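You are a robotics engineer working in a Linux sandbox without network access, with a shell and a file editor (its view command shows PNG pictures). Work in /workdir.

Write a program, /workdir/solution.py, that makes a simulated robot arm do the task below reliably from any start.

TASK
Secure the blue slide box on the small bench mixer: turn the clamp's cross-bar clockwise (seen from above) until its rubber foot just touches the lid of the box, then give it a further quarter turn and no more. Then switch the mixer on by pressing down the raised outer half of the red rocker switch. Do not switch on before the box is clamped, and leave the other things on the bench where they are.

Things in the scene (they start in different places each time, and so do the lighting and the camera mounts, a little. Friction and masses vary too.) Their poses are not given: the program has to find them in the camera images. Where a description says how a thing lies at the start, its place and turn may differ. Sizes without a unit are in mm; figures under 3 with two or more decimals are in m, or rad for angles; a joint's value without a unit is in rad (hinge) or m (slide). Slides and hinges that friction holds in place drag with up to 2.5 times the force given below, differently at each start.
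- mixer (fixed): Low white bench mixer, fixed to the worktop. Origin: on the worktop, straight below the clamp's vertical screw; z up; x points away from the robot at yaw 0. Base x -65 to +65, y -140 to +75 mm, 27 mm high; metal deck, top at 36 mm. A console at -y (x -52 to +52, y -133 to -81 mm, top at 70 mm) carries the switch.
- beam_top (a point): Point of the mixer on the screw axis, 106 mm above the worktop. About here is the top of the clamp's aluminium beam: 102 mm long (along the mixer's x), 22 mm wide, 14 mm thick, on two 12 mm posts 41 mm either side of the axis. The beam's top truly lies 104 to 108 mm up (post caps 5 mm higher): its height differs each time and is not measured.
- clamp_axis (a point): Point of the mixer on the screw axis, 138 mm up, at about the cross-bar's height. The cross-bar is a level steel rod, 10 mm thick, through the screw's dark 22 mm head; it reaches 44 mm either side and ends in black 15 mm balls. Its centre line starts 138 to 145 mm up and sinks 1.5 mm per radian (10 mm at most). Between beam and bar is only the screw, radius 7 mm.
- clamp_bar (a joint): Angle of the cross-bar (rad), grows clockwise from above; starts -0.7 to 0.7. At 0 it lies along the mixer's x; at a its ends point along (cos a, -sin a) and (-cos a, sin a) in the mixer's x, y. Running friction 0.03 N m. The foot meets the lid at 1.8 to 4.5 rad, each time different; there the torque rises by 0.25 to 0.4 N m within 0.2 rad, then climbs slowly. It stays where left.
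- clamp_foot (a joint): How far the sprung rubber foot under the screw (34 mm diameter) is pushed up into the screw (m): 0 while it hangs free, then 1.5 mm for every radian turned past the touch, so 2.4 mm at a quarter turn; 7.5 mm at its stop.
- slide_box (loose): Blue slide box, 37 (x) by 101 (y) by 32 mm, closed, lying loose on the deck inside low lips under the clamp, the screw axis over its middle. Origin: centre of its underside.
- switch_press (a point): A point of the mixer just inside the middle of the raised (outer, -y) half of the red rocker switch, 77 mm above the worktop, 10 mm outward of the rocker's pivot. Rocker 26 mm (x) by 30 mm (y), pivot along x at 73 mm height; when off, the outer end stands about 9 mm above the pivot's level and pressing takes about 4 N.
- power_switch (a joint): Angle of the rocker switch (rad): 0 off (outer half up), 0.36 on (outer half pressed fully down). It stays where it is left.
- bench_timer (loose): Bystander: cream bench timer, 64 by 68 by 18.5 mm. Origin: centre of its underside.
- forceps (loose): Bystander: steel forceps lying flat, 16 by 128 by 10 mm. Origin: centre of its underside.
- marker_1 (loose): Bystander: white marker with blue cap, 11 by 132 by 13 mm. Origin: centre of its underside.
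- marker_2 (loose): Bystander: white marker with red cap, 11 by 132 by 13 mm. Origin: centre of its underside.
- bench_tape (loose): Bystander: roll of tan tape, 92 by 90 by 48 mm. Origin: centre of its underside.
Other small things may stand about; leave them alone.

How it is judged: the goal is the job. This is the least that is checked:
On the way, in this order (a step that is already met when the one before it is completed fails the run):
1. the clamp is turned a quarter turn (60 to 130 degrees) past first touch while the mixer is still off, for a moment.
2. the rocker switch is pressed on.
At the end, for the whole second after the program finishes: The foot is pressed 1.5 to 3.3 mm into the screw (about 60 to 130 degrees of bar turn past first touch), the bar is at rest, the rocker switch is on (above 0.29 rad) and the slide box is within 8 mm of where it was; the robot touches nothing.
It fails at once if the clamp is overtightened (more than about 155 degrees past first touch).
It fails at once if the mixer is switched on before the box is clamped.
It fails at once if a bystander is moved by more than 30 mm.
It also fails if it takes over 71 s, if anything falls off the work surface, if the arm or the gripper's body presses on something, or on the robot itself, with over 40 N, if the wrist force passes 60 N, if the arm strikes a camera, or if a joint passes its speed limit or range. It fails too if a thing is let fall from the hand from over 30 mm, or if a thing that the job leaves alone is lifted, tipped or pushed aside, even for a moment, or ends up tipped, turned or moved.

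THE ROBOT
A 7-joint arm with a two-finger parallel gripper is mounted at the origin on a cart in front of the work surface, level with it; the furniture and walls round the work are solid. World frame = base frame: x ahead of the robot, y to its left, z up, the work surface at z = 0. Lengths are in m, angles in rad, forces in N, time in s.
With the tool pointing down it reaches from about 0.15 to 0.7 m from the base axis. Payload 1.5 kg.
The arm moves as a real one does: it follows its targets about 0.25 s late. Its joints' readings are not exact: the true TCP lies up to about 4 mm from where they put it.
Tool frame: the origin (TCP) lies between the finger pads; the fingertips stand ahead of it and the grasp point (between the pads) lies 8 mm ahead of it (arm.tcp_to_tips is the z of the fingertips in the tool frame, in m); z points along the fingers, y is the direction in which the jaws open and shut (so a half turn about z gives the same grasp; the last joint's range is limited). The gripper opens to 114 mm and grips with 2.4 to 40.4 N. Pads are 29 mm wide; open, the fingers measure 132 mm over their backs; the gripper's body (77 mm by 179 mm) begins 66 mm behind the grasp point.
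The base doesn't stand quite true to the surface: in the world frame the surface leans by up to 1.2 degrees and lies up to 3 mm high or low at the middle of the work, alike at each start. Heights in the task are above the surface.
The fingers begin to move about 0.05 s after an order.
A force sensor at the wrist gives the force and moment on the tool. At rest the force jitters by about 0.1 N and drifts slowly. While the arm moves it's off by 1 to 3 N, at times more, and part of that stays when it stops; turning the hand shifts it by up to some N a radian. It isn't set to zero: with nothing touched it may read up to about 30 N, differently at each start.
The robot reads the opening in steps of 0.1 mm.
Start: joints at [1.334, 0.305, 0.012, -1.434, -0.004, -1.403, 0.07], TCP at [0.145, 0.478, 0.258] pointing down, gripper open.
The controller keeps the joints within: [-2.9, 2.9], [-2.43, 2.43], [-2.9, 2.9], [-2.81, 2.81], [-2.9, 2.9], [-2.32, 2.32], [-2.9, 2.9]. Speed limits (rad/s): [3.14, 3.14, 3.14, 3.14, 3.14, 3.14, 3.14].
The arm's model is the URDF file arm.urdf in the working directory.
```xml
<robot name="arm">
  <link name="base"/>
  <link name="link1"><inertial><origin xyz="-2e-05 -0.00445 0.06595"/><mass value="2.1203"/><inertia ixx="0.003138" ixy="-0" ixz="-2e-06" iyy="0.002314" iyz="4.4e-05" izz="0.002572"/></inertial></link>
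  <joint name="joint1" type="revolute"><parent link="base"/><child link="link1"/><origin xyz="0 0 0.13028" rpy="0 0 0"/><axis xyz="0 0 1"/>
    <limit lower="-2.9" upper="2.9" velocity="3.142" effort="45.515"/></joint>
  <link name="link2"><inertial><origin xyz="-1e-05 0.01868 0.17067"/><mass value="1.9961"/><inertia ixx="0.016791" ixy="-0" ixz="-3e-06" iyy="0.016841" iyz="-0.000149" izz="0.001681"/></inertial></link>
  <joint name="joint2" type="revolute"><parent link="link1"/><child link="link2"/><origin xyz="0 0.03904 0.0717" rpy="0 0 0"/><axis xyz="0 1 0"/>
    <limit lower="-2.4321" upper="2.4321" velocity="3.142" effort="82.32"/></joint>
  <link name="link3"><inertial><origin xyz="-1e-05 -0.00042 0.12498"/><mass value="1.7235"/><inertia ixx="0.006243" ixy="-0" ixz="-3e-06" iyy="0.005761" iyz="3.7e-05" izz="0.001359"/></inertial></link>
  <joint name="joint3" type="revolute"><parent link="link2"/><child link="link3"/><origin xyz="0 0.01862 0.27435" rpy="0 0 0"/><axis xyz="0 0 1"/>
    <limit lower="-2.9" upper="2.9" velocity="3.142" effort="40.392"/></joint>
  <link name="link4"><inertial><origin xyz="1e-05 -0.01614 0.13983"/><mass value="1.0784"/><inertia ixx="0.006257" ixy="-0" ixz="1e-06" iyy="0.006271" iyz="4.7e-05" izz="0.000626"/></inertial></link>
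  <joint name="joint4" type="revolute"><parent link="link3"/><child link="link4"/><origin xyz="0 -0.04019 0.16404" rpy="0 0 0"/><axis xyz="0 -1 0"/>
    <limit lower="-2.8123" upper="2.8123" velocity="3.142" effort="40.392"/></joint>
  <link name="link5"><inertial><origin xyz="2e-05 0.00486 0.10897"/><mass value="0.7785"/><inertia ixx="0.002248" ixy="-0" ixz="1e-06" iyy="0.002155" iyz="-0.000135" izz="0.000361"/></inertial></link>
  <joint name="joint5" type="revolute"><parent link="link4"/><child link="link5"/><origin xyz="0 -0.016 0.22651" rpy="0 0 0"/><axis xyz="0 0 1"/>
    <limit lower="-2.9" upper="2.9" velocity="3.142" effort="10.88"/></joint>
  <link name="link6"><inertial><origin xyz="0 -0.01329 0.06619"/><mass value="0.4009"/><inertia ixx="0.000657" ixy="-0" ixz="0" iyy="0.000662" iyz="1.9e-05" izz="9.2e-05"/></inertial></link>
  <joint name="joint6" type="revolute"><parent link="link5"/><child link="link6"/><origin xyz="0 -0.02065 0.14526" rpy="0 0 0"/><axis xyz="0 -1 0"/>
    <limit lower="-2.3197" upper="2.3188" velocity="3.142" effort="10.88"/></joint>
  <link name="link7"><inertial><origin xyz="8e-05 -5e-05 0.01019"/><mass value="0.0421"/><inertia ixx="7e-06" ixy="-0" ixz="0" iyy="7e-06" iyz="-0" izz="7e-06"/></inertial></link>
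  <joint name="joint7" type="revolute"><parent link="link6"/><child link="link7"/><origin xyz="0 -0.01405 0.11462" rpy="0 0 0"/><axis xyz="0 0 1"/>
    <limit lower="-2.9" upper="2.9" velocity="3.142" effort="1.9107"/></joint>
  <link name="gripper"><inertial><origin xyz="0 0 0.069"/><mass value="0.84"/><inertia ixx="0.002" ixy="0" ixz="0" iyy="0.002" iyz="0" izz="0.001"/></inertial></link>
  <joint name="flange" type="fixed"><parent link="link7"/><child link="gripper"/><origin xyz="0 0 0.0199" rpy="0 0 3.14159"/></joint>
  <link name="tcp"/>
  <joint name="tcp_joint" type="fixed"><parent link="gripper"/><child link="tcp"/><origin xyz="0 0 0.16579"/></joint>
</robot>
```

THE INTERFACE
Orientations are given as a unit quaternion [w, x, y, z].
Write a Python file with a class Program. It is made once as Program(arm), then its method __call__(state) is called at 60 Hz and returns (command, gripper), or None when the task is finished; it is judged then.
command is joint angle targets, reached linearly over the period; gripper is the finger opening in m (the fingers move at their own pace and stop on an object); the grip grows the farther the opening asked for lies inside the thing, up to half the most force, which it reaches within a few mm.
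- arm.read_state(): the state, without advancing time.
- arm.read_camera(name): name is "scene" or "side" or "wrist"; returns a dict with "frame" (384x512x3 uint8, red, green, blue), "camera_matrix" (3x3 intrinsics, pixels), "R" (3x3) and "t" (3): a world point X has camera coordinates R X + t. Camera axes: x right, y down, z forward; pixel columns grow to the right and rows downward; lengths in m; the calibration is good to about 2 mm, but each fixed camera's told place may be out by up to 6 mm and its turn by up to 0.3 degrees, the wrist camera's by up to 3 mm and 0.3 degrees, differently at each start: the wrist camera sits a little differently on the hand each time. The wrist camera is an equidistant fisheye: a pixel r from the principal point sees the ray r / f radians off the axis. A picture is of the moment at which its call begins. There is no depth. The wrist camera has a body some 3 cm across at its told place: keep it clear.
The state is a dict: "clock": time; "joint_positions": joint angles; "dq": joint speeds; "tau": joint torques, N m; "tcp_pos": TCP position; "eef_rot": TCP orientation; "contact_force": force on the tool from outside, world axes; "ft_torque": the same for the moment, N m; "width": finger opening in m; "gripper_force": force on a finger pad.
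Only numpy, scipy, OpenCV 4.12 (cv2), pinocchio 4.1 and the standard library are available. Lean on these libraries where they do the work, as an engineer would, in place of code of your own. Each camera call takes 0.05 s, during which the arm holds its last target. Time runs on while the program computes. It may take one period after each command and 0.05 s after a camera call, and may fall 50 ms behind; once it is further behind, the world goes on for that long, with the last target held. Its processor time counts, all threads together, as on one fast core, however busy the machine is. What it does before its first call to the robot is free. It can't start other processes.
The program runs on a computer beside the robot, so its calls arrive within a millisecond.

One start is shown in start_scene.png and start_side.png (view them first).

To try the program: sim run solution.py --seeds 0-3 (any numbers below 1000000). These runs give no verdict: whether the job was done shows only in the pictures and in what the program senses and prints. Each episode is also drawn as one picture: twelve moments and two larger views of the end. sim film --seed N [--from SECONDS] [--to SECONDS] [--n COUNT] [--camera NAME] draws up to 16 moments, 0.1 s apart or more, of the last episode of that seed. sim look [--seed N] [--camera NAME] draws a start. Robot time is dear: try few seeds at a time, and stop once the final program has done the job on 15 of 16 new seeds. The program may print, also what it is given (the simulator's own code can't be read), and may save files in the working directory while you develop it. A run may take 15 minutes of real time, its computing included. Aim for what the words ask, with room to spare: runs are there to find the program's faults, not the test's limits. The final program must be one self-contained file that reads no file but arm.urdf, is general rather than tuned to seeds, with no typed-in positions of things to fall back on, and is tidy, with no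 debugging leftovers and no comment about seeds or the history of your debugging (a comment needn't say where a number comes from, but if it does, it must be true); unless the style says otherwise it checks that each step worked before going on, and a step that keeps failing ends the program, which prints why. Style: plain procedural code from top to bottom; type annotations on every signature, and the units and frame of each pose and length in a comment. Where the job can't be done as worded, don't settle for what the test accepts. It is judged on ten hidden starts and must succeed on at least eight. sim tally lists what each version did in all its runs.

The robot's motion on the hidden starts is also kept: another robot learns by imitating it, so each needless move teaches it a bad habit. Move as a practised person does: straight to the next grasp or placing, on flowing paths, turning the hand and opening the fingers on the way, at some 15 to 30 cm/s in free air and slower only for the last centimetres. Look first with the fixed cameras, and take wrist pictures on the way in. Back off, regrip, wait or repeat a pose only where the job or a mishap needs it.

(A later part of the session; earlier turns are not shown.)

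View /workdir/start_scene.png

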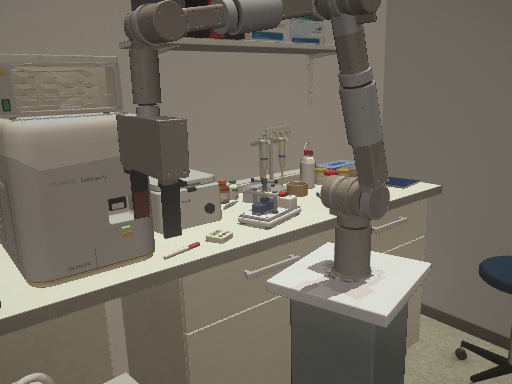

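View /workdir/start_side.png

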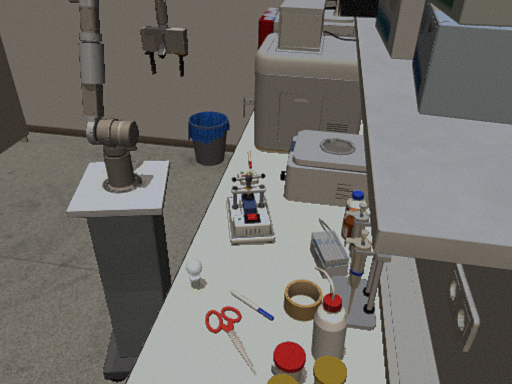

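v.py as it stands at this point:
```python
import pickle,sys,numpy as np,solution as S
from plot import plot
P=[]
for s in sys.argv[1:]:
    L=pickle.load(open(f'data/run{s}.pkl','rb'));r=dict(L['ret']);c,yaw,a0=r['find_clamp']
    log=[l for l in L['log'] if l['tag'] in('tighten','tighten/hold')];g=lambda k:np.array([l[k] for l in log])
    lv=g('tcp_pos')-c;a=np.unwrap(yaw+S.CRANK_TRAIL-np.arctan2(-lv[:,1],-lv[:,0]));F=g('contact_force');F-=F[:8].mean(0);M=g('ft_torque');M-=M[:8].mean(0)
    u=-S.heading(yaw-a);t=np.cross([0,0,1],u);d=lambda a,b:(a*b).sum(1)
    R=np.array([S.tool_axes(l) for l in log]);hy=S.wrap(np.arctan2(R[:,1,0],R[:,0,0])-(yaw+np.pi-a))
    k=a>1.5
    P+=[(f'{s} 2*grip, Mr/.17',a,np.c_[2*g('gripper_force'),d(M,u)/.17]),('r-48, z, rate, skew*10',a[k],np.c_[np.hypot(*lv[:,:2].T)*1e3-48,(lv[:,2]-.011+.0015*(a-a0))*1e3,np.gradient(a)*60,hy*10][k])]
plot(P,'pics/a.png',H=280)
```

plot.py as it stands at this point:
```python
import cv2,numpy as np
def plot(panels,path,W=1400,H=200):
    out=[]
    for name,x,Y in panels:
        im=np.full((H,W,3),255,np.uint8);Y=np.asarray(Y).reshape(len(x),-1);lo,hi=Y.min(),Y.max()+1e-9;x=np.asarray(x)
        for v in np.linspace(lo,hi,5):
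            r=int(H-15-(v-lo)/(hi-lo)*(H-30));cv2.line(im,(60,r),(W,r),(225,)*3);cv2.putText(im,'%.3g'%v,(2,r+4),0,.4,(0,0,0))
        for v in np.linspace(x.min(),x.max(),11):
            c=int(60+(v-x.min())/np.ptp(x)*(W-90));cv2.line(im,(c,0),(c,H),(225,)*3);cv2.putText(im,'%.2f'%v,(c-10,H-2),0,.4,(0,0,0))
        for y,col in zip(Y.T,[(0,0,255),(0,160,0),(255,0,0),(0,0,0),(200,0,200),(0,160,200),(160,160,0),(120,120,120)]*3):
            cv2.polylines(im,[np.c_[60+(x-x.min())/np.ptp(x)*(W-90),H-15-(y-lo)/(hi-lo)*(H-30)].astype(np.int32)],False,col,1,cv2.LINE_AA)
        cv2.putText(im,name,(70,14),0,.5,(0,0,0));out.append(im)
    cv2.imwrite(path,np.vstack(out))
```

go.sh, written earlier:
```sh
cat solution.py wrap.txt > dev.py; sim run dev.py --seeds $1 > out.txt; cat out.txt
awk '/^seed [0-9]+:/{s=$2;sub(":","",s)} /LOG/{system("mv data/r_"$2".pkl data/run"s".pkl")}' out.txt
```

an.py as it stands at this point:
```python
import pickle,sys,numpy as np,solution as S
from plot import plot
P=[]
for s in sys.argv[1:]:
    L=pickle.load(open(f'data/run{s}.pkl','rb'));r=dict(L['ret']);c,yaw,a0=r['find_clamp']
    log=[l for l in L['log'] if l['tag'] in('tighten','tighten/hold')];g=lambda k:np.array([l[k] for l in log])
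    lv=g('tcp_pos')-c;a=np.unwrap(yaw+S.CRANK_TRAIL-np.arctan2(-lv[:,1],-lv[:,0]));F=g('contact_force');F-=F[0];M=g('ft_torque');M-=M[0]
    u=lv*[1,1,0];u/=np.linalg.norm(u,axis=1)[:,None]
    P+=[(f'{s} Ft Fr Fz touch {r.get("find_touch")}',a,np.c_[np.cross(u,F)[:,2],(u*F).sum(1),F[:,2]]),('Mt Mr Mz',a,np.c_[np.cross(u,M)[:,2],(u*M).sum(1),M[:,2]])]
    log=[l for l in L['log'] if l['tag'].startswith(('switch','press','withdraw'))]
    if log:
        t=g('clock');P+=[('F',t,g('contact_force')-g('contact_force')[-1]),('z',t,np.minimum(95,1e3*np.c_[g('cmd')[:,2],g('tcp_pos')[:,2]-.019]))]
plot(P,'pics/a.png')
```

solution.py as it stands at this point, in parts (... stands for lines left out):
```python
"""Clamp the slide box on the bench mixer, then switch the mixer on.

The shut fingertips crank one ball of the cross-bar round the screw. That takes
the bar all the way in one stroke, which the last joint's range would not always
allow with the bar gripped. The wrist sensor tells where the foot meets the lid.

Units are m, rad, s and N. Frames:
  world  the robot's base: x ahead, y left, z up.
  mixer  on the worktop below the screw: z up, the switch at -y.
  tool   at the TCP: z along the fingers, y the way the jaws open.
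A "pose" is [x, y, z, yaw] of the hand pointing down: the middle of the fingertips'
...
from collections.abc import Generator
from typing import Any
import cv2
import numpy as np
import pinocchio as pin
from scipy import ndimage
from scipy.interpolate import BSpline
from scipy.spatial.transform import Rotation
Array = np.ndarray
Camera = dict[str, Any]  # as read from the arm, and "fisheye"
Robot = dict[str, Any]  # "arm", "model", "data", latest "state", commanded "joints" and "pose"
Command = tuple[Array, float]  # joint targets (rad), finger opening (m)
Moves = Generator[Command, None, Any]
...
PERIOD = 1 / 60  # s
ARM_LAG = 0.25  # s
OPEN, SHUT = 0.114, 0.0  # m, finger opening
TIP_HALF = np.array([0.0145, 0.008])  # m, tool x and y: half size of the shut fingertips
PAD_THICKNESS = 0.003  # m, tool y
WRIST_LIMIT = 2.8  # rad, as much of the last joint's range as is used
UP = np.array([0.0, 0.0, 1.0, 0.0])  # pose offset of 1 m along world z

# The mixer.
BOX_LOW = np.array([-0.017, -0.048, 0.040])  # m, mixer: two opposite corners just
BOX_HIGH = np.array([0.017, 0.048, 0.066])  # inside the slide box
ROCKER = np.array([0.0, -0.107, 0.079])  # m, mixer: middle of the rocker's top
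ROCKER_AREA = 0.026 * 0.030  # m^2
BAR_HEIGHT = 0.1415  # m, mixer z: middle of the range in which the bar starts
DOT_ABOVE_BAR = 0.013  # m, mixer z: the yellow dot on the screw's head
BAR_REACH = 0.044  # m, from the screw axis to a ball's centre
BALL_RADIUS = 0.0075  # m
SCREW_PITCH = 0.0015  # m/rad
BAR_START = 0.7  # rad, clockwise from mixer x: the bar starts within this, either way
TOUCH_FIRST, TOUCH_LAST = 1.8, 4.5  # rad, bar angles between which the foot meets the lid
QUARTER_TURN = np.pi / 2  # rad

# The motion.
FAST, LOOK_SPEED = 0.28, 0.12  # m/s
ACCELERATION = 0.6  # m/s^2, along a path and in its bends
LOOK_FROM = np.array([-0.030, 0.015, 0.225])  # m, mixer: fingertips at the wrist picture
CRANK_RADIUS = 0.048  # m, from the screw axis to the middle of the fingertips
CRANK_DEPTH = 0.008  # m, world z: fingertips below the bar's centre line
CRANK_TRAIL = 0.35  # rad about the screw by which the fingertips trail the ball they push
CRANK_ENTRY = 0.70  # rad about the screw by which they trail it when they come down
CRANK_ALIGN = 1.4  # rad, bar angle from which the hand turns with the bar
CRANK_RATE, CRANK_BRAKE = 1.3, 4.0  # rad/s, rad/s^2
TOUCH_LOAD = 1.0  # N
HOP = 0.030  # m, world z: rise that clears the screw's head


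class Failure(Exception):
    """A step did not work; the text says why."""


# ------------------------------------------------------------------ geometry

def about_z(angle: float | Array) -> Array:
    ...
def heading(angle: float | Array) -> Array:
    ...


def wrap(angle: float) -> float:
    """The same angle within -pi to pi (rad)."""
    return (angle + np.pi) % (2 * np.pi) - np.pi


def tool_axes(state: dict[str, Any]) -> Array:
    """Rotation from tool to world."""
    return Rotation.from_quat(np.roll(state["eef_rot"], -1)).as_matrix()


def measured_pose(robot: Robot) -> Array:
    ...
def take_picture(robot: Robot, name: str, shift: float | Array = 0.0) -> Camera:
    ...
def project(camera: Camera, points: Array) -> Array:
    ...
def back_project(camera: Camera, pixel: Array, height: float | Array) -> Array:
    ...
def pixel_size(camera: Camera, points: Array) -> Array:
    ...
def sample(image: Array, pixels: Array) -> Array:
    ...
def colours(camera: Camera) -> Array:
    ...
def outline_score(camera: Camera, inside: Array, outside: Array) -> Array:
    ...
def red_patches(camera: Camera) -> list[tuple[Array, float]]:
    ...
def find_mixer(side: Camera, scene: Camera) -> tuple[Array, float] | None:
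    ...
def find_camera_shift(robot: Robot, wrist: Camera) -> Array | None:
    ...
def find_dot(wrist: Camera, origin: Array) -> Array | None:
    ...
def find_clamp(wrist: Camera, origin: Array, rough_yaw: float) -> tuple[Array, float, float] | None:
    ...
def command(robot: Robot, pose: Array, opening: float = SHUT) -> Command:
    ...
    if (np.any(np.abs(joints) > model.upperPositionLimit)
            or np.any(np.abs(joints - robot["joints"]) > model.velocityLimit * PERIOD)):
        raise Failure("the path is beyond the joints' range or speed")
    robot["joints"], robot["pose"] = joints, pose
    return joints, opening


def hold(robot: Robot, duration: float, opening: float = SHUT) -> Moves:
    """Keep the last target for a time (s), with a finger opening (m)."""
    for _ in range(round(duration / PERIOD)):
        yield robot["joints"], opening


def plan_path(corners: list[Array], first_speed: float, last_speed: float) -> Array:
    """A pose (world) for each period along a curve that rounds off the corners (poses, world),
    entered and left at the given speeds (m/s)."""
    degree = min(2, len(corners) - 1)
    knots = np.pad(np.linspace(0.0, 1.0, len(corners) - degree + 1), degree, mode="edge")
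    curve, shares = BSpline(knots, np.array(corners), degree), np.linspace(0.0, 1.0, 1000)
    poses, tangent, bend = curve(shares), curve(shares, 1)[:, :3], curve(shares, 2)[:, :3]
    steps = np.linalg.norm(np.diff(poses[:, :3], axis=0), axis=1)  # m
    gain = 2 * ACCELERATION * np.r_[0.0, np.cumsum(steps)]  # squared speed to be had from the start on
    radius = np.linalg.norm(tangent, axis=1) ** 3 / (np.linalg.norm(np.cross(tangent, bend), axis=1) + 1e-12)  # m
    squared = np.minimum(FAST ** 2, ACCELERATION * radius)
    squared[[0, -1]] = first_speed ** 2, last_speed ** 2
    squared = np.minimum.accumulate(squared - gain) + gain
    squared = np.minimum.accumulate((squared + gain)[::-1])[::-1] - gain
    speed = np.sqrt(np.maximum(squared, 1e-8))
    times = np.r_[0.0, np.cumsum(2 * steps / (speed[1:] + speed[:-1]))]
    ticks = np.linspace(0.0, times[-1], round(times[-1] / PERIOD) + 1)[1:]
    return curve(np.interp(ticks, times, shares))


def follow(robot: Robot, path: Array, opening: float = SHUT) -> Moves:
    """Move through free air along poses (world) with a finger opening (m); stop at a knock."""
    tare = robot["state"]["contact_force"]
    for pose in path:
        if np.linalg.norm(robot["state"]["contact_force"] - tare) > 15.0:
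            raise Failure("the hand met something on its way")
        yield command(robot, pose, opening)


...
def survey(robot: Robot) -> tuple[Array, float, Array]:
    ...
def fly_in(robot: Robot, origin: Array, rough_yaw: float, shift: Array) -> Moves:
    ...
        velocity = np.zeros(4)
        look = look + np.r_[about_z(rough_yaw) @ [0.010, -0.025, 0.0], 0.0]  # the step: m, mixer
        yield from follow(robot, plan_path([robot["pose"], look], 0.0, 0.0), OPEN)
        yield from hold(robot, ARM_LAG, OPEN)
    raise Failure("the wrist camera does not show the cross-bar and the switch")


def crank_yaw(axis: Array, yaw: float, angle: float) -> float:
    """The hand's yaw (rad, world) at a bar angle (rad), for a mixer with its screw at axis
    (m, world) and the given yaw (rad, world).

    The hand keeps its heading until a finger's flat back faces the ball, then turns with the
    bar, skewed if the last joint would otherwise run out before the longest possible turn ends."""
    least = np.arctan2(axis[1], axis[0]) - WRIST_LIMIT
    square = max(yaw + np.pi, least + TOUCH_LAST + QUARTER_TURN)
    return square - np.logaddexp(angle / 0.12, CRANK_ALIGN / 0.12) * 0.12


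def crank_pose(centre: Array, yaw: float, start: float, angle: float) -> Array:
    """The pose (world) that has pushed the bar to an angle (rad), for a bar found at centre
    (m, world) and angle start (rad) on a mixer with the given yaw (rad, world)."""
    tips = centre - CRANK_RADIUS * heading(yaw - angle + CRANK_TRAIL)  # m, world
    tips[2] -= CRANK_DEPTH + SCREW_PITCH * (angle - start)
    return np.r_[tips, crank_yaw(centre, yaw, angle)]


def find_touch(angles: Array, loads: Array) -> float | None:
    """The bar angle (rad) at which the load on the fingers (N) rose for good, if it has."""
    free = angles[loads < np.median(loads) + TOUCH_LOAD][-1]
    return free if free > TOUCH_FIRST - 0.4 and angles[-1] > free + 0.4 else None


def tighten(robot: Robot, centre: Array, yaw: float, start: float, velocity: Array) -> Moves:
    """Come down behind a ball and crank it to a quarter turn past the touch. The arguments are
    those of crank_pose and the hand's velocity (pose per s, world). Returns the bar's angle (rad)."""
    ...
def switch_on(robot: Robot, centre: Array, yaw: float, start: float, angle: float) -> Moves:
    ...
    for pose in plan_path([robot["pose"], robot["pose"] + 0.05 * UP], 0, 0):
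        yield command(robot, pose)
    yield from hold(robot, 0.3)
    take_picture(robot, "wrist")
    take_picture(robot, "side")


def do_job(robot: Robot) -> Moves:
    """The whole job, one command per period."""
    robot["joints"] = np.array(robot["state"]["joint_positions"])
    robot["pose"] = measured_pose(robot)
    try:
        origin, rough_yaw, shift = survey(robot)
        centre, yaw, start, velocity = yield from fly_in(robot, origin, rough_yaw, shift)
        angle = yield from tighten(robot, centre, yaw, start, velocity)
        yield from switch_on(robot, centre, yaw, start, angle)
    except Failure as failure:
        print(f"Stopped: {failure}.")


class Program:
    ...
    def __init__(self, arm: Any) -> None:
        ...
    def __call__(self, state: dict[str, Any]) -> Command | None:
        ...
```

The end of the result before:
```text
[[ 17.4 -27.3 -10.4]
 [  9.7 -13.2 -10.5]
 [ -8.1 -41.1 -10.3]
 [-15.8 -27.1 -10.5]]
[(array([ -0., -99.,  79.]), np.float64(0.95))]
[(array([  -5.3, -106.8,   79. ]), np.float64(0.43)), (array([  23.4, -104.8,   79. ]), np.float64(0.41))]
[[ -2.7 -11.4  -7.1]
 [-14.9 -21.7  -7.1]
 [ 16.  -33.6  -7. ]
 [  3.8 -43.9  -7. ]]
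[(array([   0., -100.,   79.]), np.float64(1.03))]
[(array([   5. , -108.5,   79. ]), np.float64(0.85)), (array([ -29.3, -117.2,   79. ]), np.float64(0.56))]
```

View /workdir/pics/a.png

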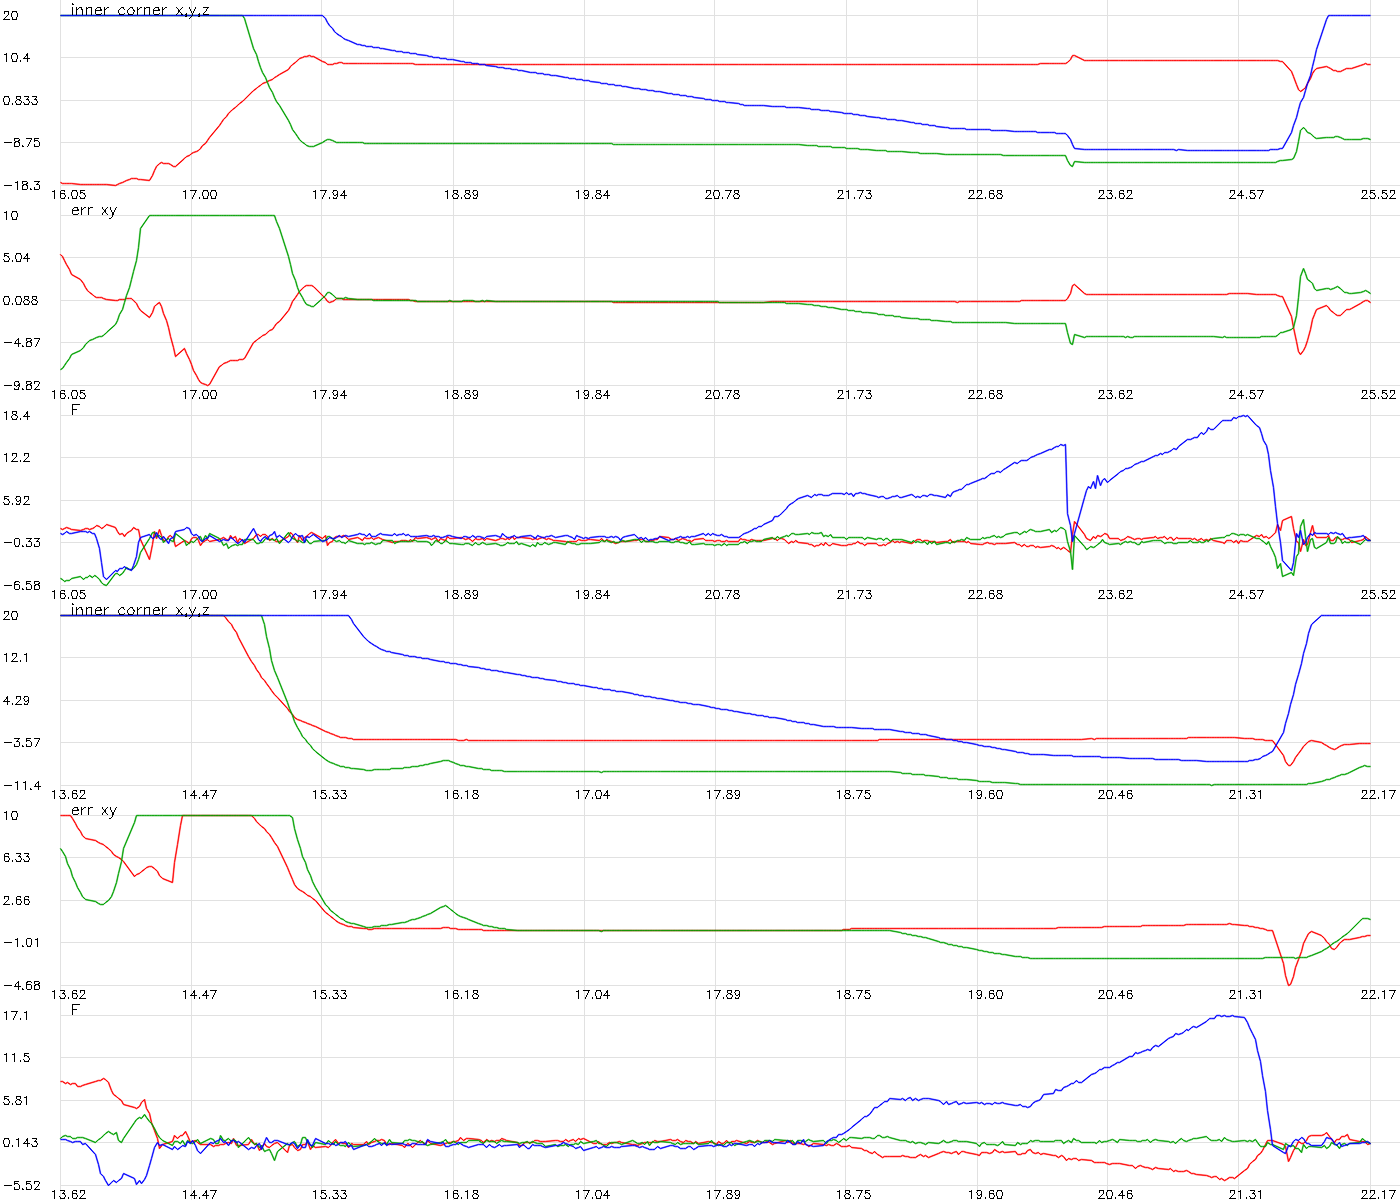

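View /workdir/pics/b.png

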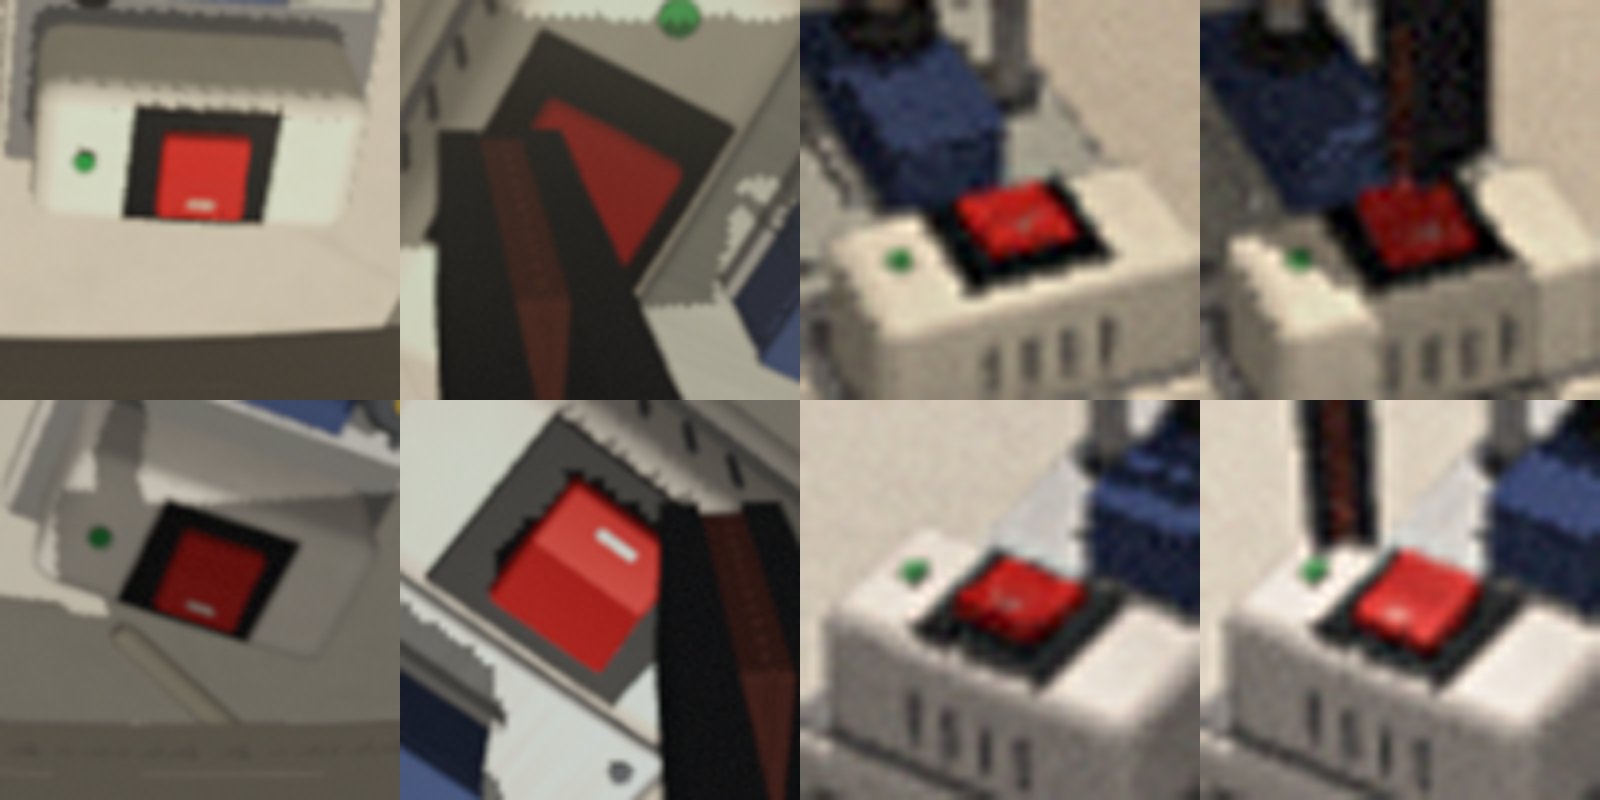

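```bash
cd /workdir; cat > v.py <<'E'
import pickle,sys,numpy as np,solution as S,cv2
T=[]
def draw(p,c,yaw,h):
    Rm=S.about_z(yaw);o=c*[1,1,0]+[0,0,-.0035];u=np.round(S.project(p,o+Rm@S.ROCKER));k=450/(2*h)
    im=cv2.resize(cv2.getRectSubPix(p['frame'],(2*h,2*h),tuple(u+.5)),(450,450),interpolation=cv2.INTER_CUBIC)
    for P,col in [([x,-.107+y,.0775],(0,255,0)) for x in(-.013,.013) for y in(-.015,0,.015)]+[([x,y,.07],(0,0,255)) for x in(-.052,0,.052) for y in(-.133,-.081)]:
        cv2.circle(im,tuple(np.round((S.project(p,o+Rm@P)-u-.5)*k+224.5).astype(int)),2,col,-1)
    return im
for s in (1,2):
    L=pickle.load(open(f'data/run{s}.pkl','rb'));r=dict(L['ret']);c,yaw,a0=r['find_clamp']
    W=[p for p in L['pics'] if p['name']=='wrist'];T+=[draw(W[1],c,yaw,50),draw(W[-1],c,yaw,50)]
for s,f in enumerate(('p4495','p4324')):
    L=pickle.load(open(f'data/run{s}.pkl','rb'));r=dict(L['ret']);c,yaw,a0=r['find_clamp']
    log,pics,o=pickle.load(open(f'data/{f}.pkl','rb'))
    T+=[draw(dict(pics[i],fisheye=True,t=pics[i]['t']+r['find_camera_shift']),c,yaw,50) for i in(4,10)]
cv2.imwrite('pics/b.png',np.vstack([np.hstack(T[:4]),np.hstack(T[4:])])[...,::-1])
E
python v.py
```

View /workdir/pics/b.png

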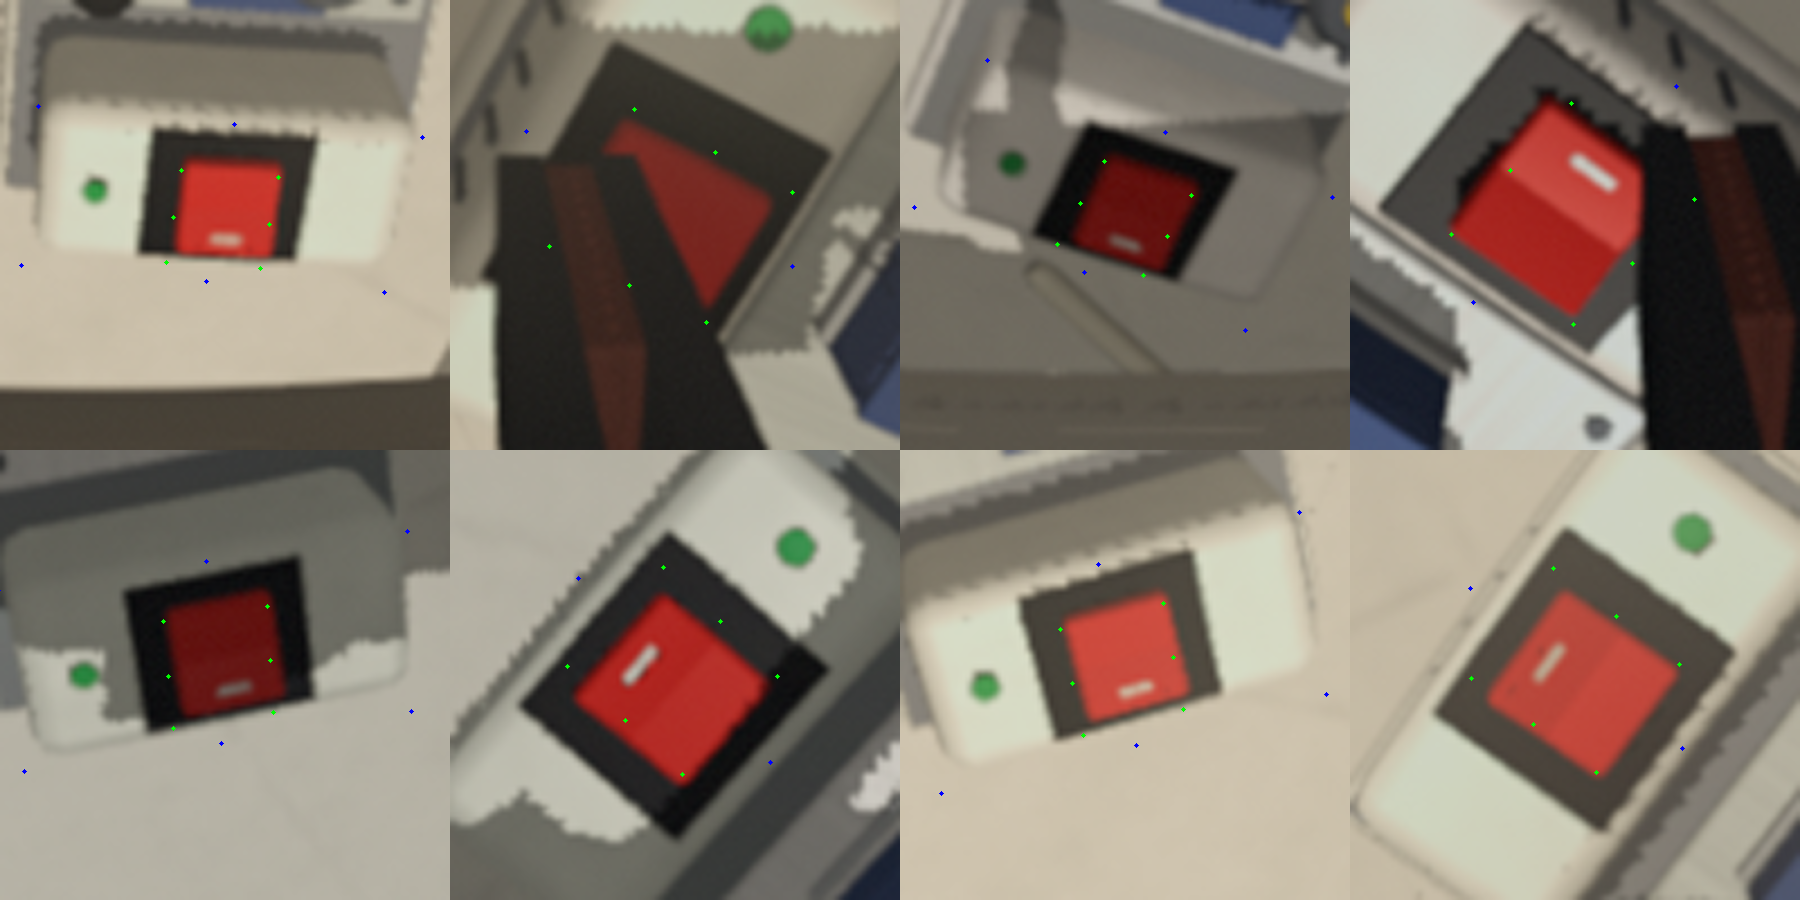

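```bash
cd /workdir; python - <<'E'
s=open('solution.py').read()
i=s.index('def find_touch');j=s.index('def do_job')
s=s[:i]+'''def come_down(robot: Robot, centre: Array, yaw: float, start: float, velocity: Array) -> Moves:
    """Shut the fingers and swoop in behind the nearer ball. The arguments are those of
    crank_pose and the hand's velocity (pose per s, world)."""
    entry = crank_pose(centre, yaw, start, start - CRANK_RUN_UP)  # pose, world
    behind = crank_pose(centre, yaw, start, start - CRANK_RUN_UP - 0.12)  # pose, world
    ahead = robot["pose"] + 0.1 * velocity - 0.001 * UP  # pose, world
    corners = [robot["pose"], ahead, behind + 1.5 * HOP * UP, behind, entry]
    yield from follow(robot, plan_path(corners, np.linalg.norm(velocity), CRANK_RATE * CRANK_RADIUS, SWOOP_SPEED))
    if robot["state"]["width"] > 0.025:
        raise Failure("the fingers do not shut")


def tighten(robot: Robot, centre: Array, yaw: float, start: float) -> Moves:
    """Crank the bar to a quarter turn past the touch. The arguments are those of crank_pose.
    Returns the bar's last angle (rad)."""
    tare = robot["state"]["contact_force"]  # N, world
    target = angle = last_free = start - CRANK_RUN_UP  # rad, bar angles
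    goal, rate, loads = np.inf, CRANK_RATE, []
    while angle + rate * ARM_LAG < goal:
        rate = np.clip(2.5 * (goal - angle), CRANK_RATE / 3, CRANK_RATE)
        target += rate * PERIOD
        yield command(robot, crank_pose(centre, yaw, start, target))

        inward = centre - measured_pose(robot)[:3]  # m, world
        angle = target + wrap(yaw + CRANK_TRAIL - np.arctan2(inward[1], inward[0]) - target)
        load = robot["state"]["gripper_force"]
        if np.linalg.norm(robot["state"]["contact_force"] - tare) > MOST_FORCE:
            raise Failure("the cross-bar jams")
        loads.append(load)
        if np.isinf(goal):
            free_limit = np.median(loads) + TOUCH_LOAD
            if load < free_limit or angle < TOUCH_FIRST - 0.3:
                last_free = angle
            if last_free > TOUCH_LAST + 0.6:
                raise Failure("the foot was not felt to meet the lid")
            if angle > last_free + TOUCH_PROOF:
                goal = last_free - TOUCH_DELAY + QUARTER_TURN
        elif max(loads[-12:]) < free_limit:
            raise Failure("the fingers slipped off the cross-bar")
    return goal


def press_pose(centre: Array, yaw: float, hand_yaw: float, margin: float) -> Array:
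    """The pose (world) over the rocker that keeps the fingertips a margin (m) outward of its
    pivot, for the screw at centre (m, world) and the mixer's and the hand's yaw (rad, world)."""
    reach = TIP_HALF @ np.abs([np.sin(hand_yaw - yaw), np.cos(hand_yaw - yaw)])  # m, mixer y
    tips = ROCKER + [0.0, -margin - reach, PRESS_FROM]  # m, mixer
    return np.r_[centre * [1.0, 1.0, 0.0] + about_z(yaw) @ tips, hand_yaw]


def hop_to_switch(robot: Robot, centre: Array, yaw: float, start: float, angle: float) -> Moves:
    """Ease off the ball and hop over the clamp to the rocker. The arguments are those of crank_pose."""
    eased = crank_pose(centre, yaw, start, angle - CRANK_EASE)  # pose, world
    above = press_pose(centre, yaw, eased[3], PRESS_MARGINS[0])  # pose, world
    rise = eased + HOP * UP  # pose, world
    corners = [robot["pose"], eased, eased + 0.002 * UP, rise, rise + 0.002 * UP,
               above + (rise[2] - above[2]) * UP, above]
    yield from follow(robot, plan_path(corners, 0.0, PRESS_SPEED), knock=MOST_FORCE)


def press_switch(robot: Robot, centre: Array, yaw: float) -> Moves:
    """Press until the rocker has given by its whole stroke and stands firm, then lift off.
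    The screw is at centre (m, world) and the mixer has the given yaw (rad, world)."""
    top = -np.inf  # m, world z: where the rocker was first felt
    for margin in PRESS_MARGINS:
        if margin != PRESS_MARGINS[0]:
            above = press_pose(centre, yaw, robot["pose"][3], margin)  # pose, world
            yield from follow(robot, plan_path([robot["pose"], above], 0.0, PRESS_SPEED))
        forces, push, pressed = [], 0.0, False
        while not pressed and push < PRESS_MOST and robot["pose"][2] > ROCKER[2] - 0.030:
            yield command(robot, robot["pose"] - PRESS_SPEED * PERIOD * UP)
            forces.append(robot["state"]["contact_force"][2])
            push, height = forces[-1] - np.mean(forces[:15]), measured_pose(robot)[2]  # N; m, world z
            if push < PRESS_FELT:
                met = max(top, height)  # m, world z
            pressed = push > PRESS_FIRM and met - height > ROCKER_STROKE
        top = met
        clear = robot["pose"] + (ROCKER[2] + HOP - robot["pose"][2]) * UP  # pose, world
        yield from follow(robot, plan_path([robot["pose"], clear], 0.0, 0.0), knock=MOST_FORCE)
        yield from hold(robot, ARM_LAG)
        if pressed:
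            return
    raise Failure("the rocker switch does not go down")


'''+s[j:]
s=s.replace('''        angle = yield from tighten(robot, centre, yaw, start, velocity)
        yield from switch_on(robot, centre, yaw, start, angle)
''','''        yield from come_down(robot, centre, yaw, start, velocity)
        angle = yield from tighten(robot, centre, yaw, start)
        yield from hop_to_switch(robot, centre, yaw, start, angle)
        yield from press_switch(robot, centre, yaw)
''')
i=s.index('# The motion.');j=s.index('class Failure')
s=s[:i]+'''# Moving about.
FLY_SPEED, LOOK_SPEED = 0.28, 0.12  # m/s
SWOOP_SPEED = 0.15  # m/s, leaves the fingers time to shut on the way down
ACCELERATION = 0.6  # m/s^2, along a path and in its bends
LOOK_FROM = np.array([-0.030, 0.015, 0.230])  # m, mixer: fingertips at the wrist picture
HOP = 0.030  # m, world z: rise that clears the screw's head
KNOCK, MOST_FORCE = 12.0, 40.0  # N at the wrist, in free air and in contact

# Cranking.
CRANK_RADIUS = 0.048  # m, from the screw axis to the middle of the fingertips
CRANK_DEPTH = 0.009  # m, world z: fingertips below the bar's centre line
CRANK_TRAIL = 0.35  # rad about the screw by which the fingertips trail the ball they push
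CRANK_RUN_UP = 0.35  # rad about the screw: gap to the ball on coming down
CRANK_EASE = 0.12  # rad about the screw: gap to the ball on leaving
CRANK_ALIGN = 1.4  # rad, bar angle from which the hand turns with the bar
CRANK_RATE = 1.3  # rad/s
TOUCH_LOAD = 1.0  # N, rise in the finger force that shows the foot on the lid
TOUCH_DELAY = 0.17  # rad, estimated turn from the first touch to that rise
TOUCH_PROOF = 0.4  # rad, turn over which the rise must last

# Pressing.
PRESS_MARGINS = (0.004, 0.007)  # m, mixer y: from the pivot to the fingertips' edge, per try
PRESS_FROM = 0.010  # m, mixer z: above the rocker, where the slow part begins
PRESS_SPEED = 0.018  # m/s
PRESS_FELT, PRESS_FIRM, PRESS_MOST = 2.0, 11.0, 24.0  # N


'''+s[j:]
s=s.replace("BAR_HEIGHT = ","ROCKER_STROKE = 0.0048  # m, mixer z: just short of how far its outer end sinks\nBAR_HEIGHT = ")
s=s.replace('''last_speed: float) -> Array:''','''last_speed: float, top_speed: float = FLY_SPEED) -> Array:''').replace("entered and left at the given speeds (m/s).","with the given speeds (m/s) at its ends and at most.").replace("FAST ** 2","top_speed ** 2")
s=s.replace('''opening: float = SHUT) -> Moves:
    """Move through free air along poses (world) with a finger opening (m); stop at a knock."""''','''opening: float = SHUT, knock: float = KNOCK) -> Moves:
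    """Move along poses (world) with a finger opening (m); give up at a knock (N)."""''').replace("tare) > 15.0","tare) > knock")
s=s.replace("The wrist sensor tells","The finger force tells")
open('solution.py','w').write(s)
w=open('wrap.txt').read().replace(",'find_touch'):","):")+'''
_t=tighten
def tighten(*a):
    r=yield from _t(*a)
    _L['ret'].append(('goal',r));return r
'''
open('wrap.txt','w').write(w)
E
cat > kin.py <<'E'
import numpy as np,solution as S,itertools
class A: tcp_to_tips=.019
for x,y,yaw in itertools.product((.39,.53),(-.15,-.36),(-.9,-.3,.45)):
    r=S.Program(A).robot;r['joints']=np.array([1.336,.305,.0146,-1.434,0,-1.401,.07]);c=np.array([x,y,.14]);Q=[]
    try:
        for p in S.plan_path([np.array([.142,.48,.238,1.279]),S.crank_pose(c,yaw,0,-1)],0,0):S.command(r,p)
        for a in np.arange(-1,7,.02):Q.append(S.command(r,S.crank_pose(c,yaw,0,a))[0])
    except S.Failure: pass
    print(x,y,yaw,'limit at',round(a,2),np.min(Q,0).round(2),'skew',round(S.crank_yaw(c,yaw,3)-(yaw+np.pi-3),2))
E
python kin.py
```

View /workdir/pics/part_1_1.png

```text
0.39 -0.15 -0.9 limit at 6.1 [-0.41  0.11  0.01 -2.01 -0.01 -1.09 -1.87] skew 0.66
0.39 -0.15 -0.3 limit at 6.16 [-0.41  0.11  0.01 -1.99 -0.01 -1.08 -1.9 ] skew 0.06
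0.39 -0.15 0.45 limit at 6.86 [-0.41  0.11  0.01 -2.   -0.01 -1.09 -2.59] skew -0.0
0.39 -0.36 -0.9 limit at 6.14 [-0.78  0.34  0.01 -1.69 -0.01 -1.21 -1.89] skew 0.28
0.39 -0.36 -0.3 limit at 6.48 [-0.78  0.34  0.01 -1.69 -0.01 -1.21 -2.21] skew -0.0
Traceback (most recent call last):
  File "/workdir/kin.py", line 9, in <module>
    print(x,y,yaw,'limit at',round(a,2),np.min(Q,0).round(2),'skew',round(S.crank_yaw(c,yaw,3)-(yaw+np.pi-3),2))
                                        ~~~~~~^^^^^
ValueError: zero-size array to reduction operation minimum which has no identity
```

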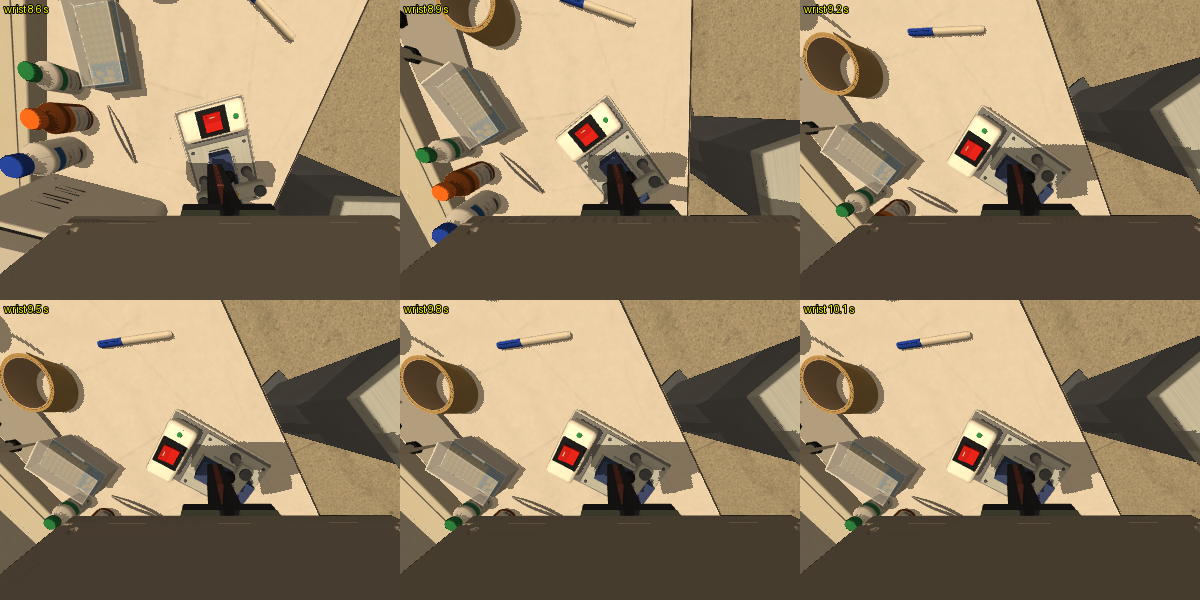

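```bash
cd /workdir; python - <<'E'
s=open('solution.py').read()
i=s.index('def crank_yaw');j=s.index('def come_down')
s=s[:i]+'''def crank_yaw(axis: Array, yaw: float, angle: float) -> float:
    """The hand's yaw (rad, world) at a bar angle (rad), for a mixer with its screw at axis
    (m, world) and the given yaw (rad, world).

    The hand keeps its heading until a finger's flat back faces the ball, then turns with the
    bar as far as the last joint allows."""
    bearing = np.arctan2(axis[1], axis[0])  # rad, world
    first = min(yaw + np.pi - CRANK_ALIGN, bearing + WRIST_RANGE)
    return soft_max(-soft_max(angle - yaw - np.pi, -first), bearing - WRIST_RANGE)


def crank_pose(centre: Array, yaw: float, start: float, angle: float) -> Array:
    """The pose (world) that has pushed the bar to an angle (rad), for a bar found at centre
    (m, world) and angle start (rad) on a mixer with the given yaw (rad, world)."""
    hand_yaw = crank_yaw(centre, yaw, angle)
    skew = hand_yaw - yaw + angle  # rad, from the bar to tool x
    stand_off = BALL_RADIUS + np.linalg.norm(TIP_HALF * [np.sin(skew), np.cos(skew)])  # m, across the bar
    tips = centre - CRANK_RADIUS * heading(yaw - angle + np.arcsin(stand_off / CRANK_RADIUS))  # m, world
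    tips[2] -= CRANK_DEPTH + SCREW_PITCH * (angle - start)
    return np.r_[tips, hand_yaw]


'''+s[j:]
s=s.replace('''        inward = centre - measured_pose(robot)[:3]  # m, world
        angle = target + wrap(yaw + CRANK_TRAIL - np.arctan2(inward[1], inward[0]) - target)
''','''        asked, actual = robot["pose"][:3] - centre, measured_pose(robot)[:3] - centre  # m, world axes
        angle = target - np.arctan2(np.cross(asked, actual)[2], asked[:2] @ actual[:2])
''')
s=s.replace('def tool_axes','''def soft_max(one: float, other: float) -> float:
    """The greater of two angles (rad), rounded off where they cross."""
    return 0.1 * np.logaddexp(one / 0.1, other / 0.1)


def tool_axes''')
import re
s=re.sub(r'CRANK_TRAIL = .*\n','',s);s=re.sub(r'WRIST_LIMIT = .*\n',"WRIST_RANGE = 2.68  # rad, hand's yaw either side of the arm's bearing, within the last joint's range\n",s)
s=s.replace("CRANK_RUN_UP = 0.35","CRANK_RUN_UP = 0.25")
open('solution.py','w').write(s)
E
sed -i 's/np.min(Q,0).round(2)/np.min(Q,0)[6].round(2),np.max(Q,0)[6].round(2)/' kin.py; python kin.py
cat > an.py <<'E'
import pickle,sys,numpy as np,solution as S
from plot import plot
P=[]
for s in sys.argv[1:]:
    L=pickle.load(open(f'data/run{s}.pkl','rb'));r=dict(L['ret'])
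    if 'goal' not in r: print(s,'INCOMPLETE');continue
    c,yaw,a0=r['find_clamp'];log=L['log'];g=lambda k:np.array([l[k] for l in log]);t=g('clock');tag=g('tag')
    R=np.array([S.tool_axes(l) for l in log]);tips=g('tcp_pos')+.019*R[:,:,2];F=g('contact_force')-g('contact_force')[0];G=g('gripper_force')
    k=np.flatnonzero(tag=='tighten');kk=np.arange(k[0],k[-1]+25);lv=c-tips[kk];a=np.unwrap(yaw+.33-np.arctan2(lv[:,1],lv[:,0]));base=np.median(G[kk][(a>.9)&(a<1.6)])
    n=len(k);on=a[:n][G[k]<base+.35][-1];half=a[:n][G[k]<(base+G[k[-1]])/2][-1]
    p=np.flatnonzero(tag=='press_switch');f=F[p[0]:,2]-F[p[:15],2].mean();z=tips[p[0]:,2];m=f.argmax();met=z[:m][f[:m]<2][-1]
    h=np.flatnonzero(np.char.startswith(tag,'hop'));rel=h[G[h]>0][-1]
    e=(tips[p[0]+m]-g('cmd')[p[0]+m,:3])@S.about_z(yaw)*1e3
    print(f"{s} T {t[-1]:.1f} yaw {yaw:.2f} a0 {a0:.2f} z {c[2]*1e3:.0f} onset {on:.2f} past onset {np.degrees(a.max()-on):.0f} past half {np.degrees(a.max()-half):.0f} end-goal {a.max()-r['goal']:.2f} load {base:.2f}/{G[k[-1]]:.1f} pre {G[:k[0]].max():.1f} w {g('width')[k[0]]*1e3:.0f} relz {(tips[rel,2]-tips[k[-1],2])*1e3:.1f} | met {met*1e3:.1f} stroke {(met-z.min())*1e3:.1f} F {f.max():.0f} e {e[:2].round(1)} pics {len(L['pics'])}")
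    v=np.linalg.norm(np.gradient(tips,t,axis=0),axis=1)
    P+=[(f'{s} 2*load, Fz, speed cm/s /2',t,np.c_[2*G,F[:,2],v*50])]
plot(P[:8],'pics/a.png')
E
sh go.sh 0-3; python an.py 0 1 2 3
```

View /workdir/pics/a.png

```text
0.39 -0.15 -0.9 limit at 6.98 -1.22 2.86 skew -0.0
0.39 -0.15 -0.3 limit at 6.98 -1.84 2.8 skew -0.0
0.39 -0.15 0.45 limit at 6.98 -2.59 2.71 skew -0.0
0.39 -0.36 -0.9 limit at 6.98 -1.61 2.79 skew -0.0
0.39 -0.36 -0.3 limit at 6.98 -2.21 2.74 skew -0.0
0.39 -0.36 0.45 limit at 6.98 -2.7 2.59 skew -0.0
0.53 -0.15 -0.9 limit at 6.98 -1.11 2.82 skew -0.0
0.53 -0.15 -0.3 limit at 6.98 -1.74 2.78 skew -0.0
0.53 -0.15 0.45 limit at 6.98 -2.49 2.71 skew -0.0
0.53 -0.36 -0.9 limit at 6.98 -1.45 2.78 skew -0.0
0.53 -0.36 -0.3 limit at 6.98 -2.06 2.74 skew -0.0
0.53 -0.36 0.45 limit at 6.98 -2.7 2.66 skew -0.0
seed 0: ran (13.68 s)
  peaks (forces smoothed over 0.04 s; joint_speed as a share of its limit): {'wrist_N': 27.13, 'joint_speed': 0.49}
  printed:
    LOG 0b3a0d [ 0.4515 -0.2546 -0.     -0.4716] [ 0.0006  0.0006 -0.0012] [ 0.4554 -0.2468  0.1335 -0.5304  0.4411] [5.1031]
seed 1: ran (5.52 s)
  peaks (forces smoothed over 0.04 s; joint_speed as a share of its limit): {'wrist_N': 1.02, 'joint_speed': 0.38}
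  printed:
    Stopped: the fingers do not shut.
    LOG e1deab [ 0.4325 -0.2482 -0.      0.2184] [-0.0024  0.     -0.0012] [ 0.4255 -0.2332  0.1405  0.2444 -0.254 ]
seed 2: ran (13.98 s)
  peaks (forces smoothed over 0.04 s; joint_speed as a share of its limit): {'wrist_N': 27.69, 'joint_speed': 0.45}
  printed:
    LOG 584c38 [ 0.4799 -0.3358 -0.     -0.7116] [0.0006 0.0012 0.0006] [ 0.4769 -0.332   0.1335 -0.7386 -0.147 ] [4.0793]
seed 3: ran (16.88 s)
  peaks (forces smoothed over 0.04 s; joint_speed as a share of its limit): {'wrist_N': 28.71, 'joint_speed': 0.43}
  printed:
    LOG 1235ee [ 0.4816 -0.2395 -0.      0.3384] [ 0.     -0.0012 -0.0024] [ 0.4727 -0.2247  0.1365  0.3997 -0.1187] [4.786]
seed 0 drawn, picture: /workdir/pics/film_22_0.png
seed 1 drawn, picture: /workdir/pics/film_22_1.png
seed 2 drawn, picture: /workdir/pics/film_22_2.png
seed 3 drawn, picture: /workdir/pics/film_22_3.png
4 run
Traceback (most recent call last):
  File "/workdir/an.py", line 9, in <module>
    k=np.flatnonzero(tag=='tighten');kk=np.arange(k[0],k[-1]+25);lv=c-tips[kk];a=np.unwrap(yaw+.33-np.arctan2(lv[:,1],lv[:,0]));base=np.median(G[kk][(a>.9)&(a<1.6)])
                                                  ~^^^
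IndexError: index 0 is out of bounds for axis 0 with size 0
```

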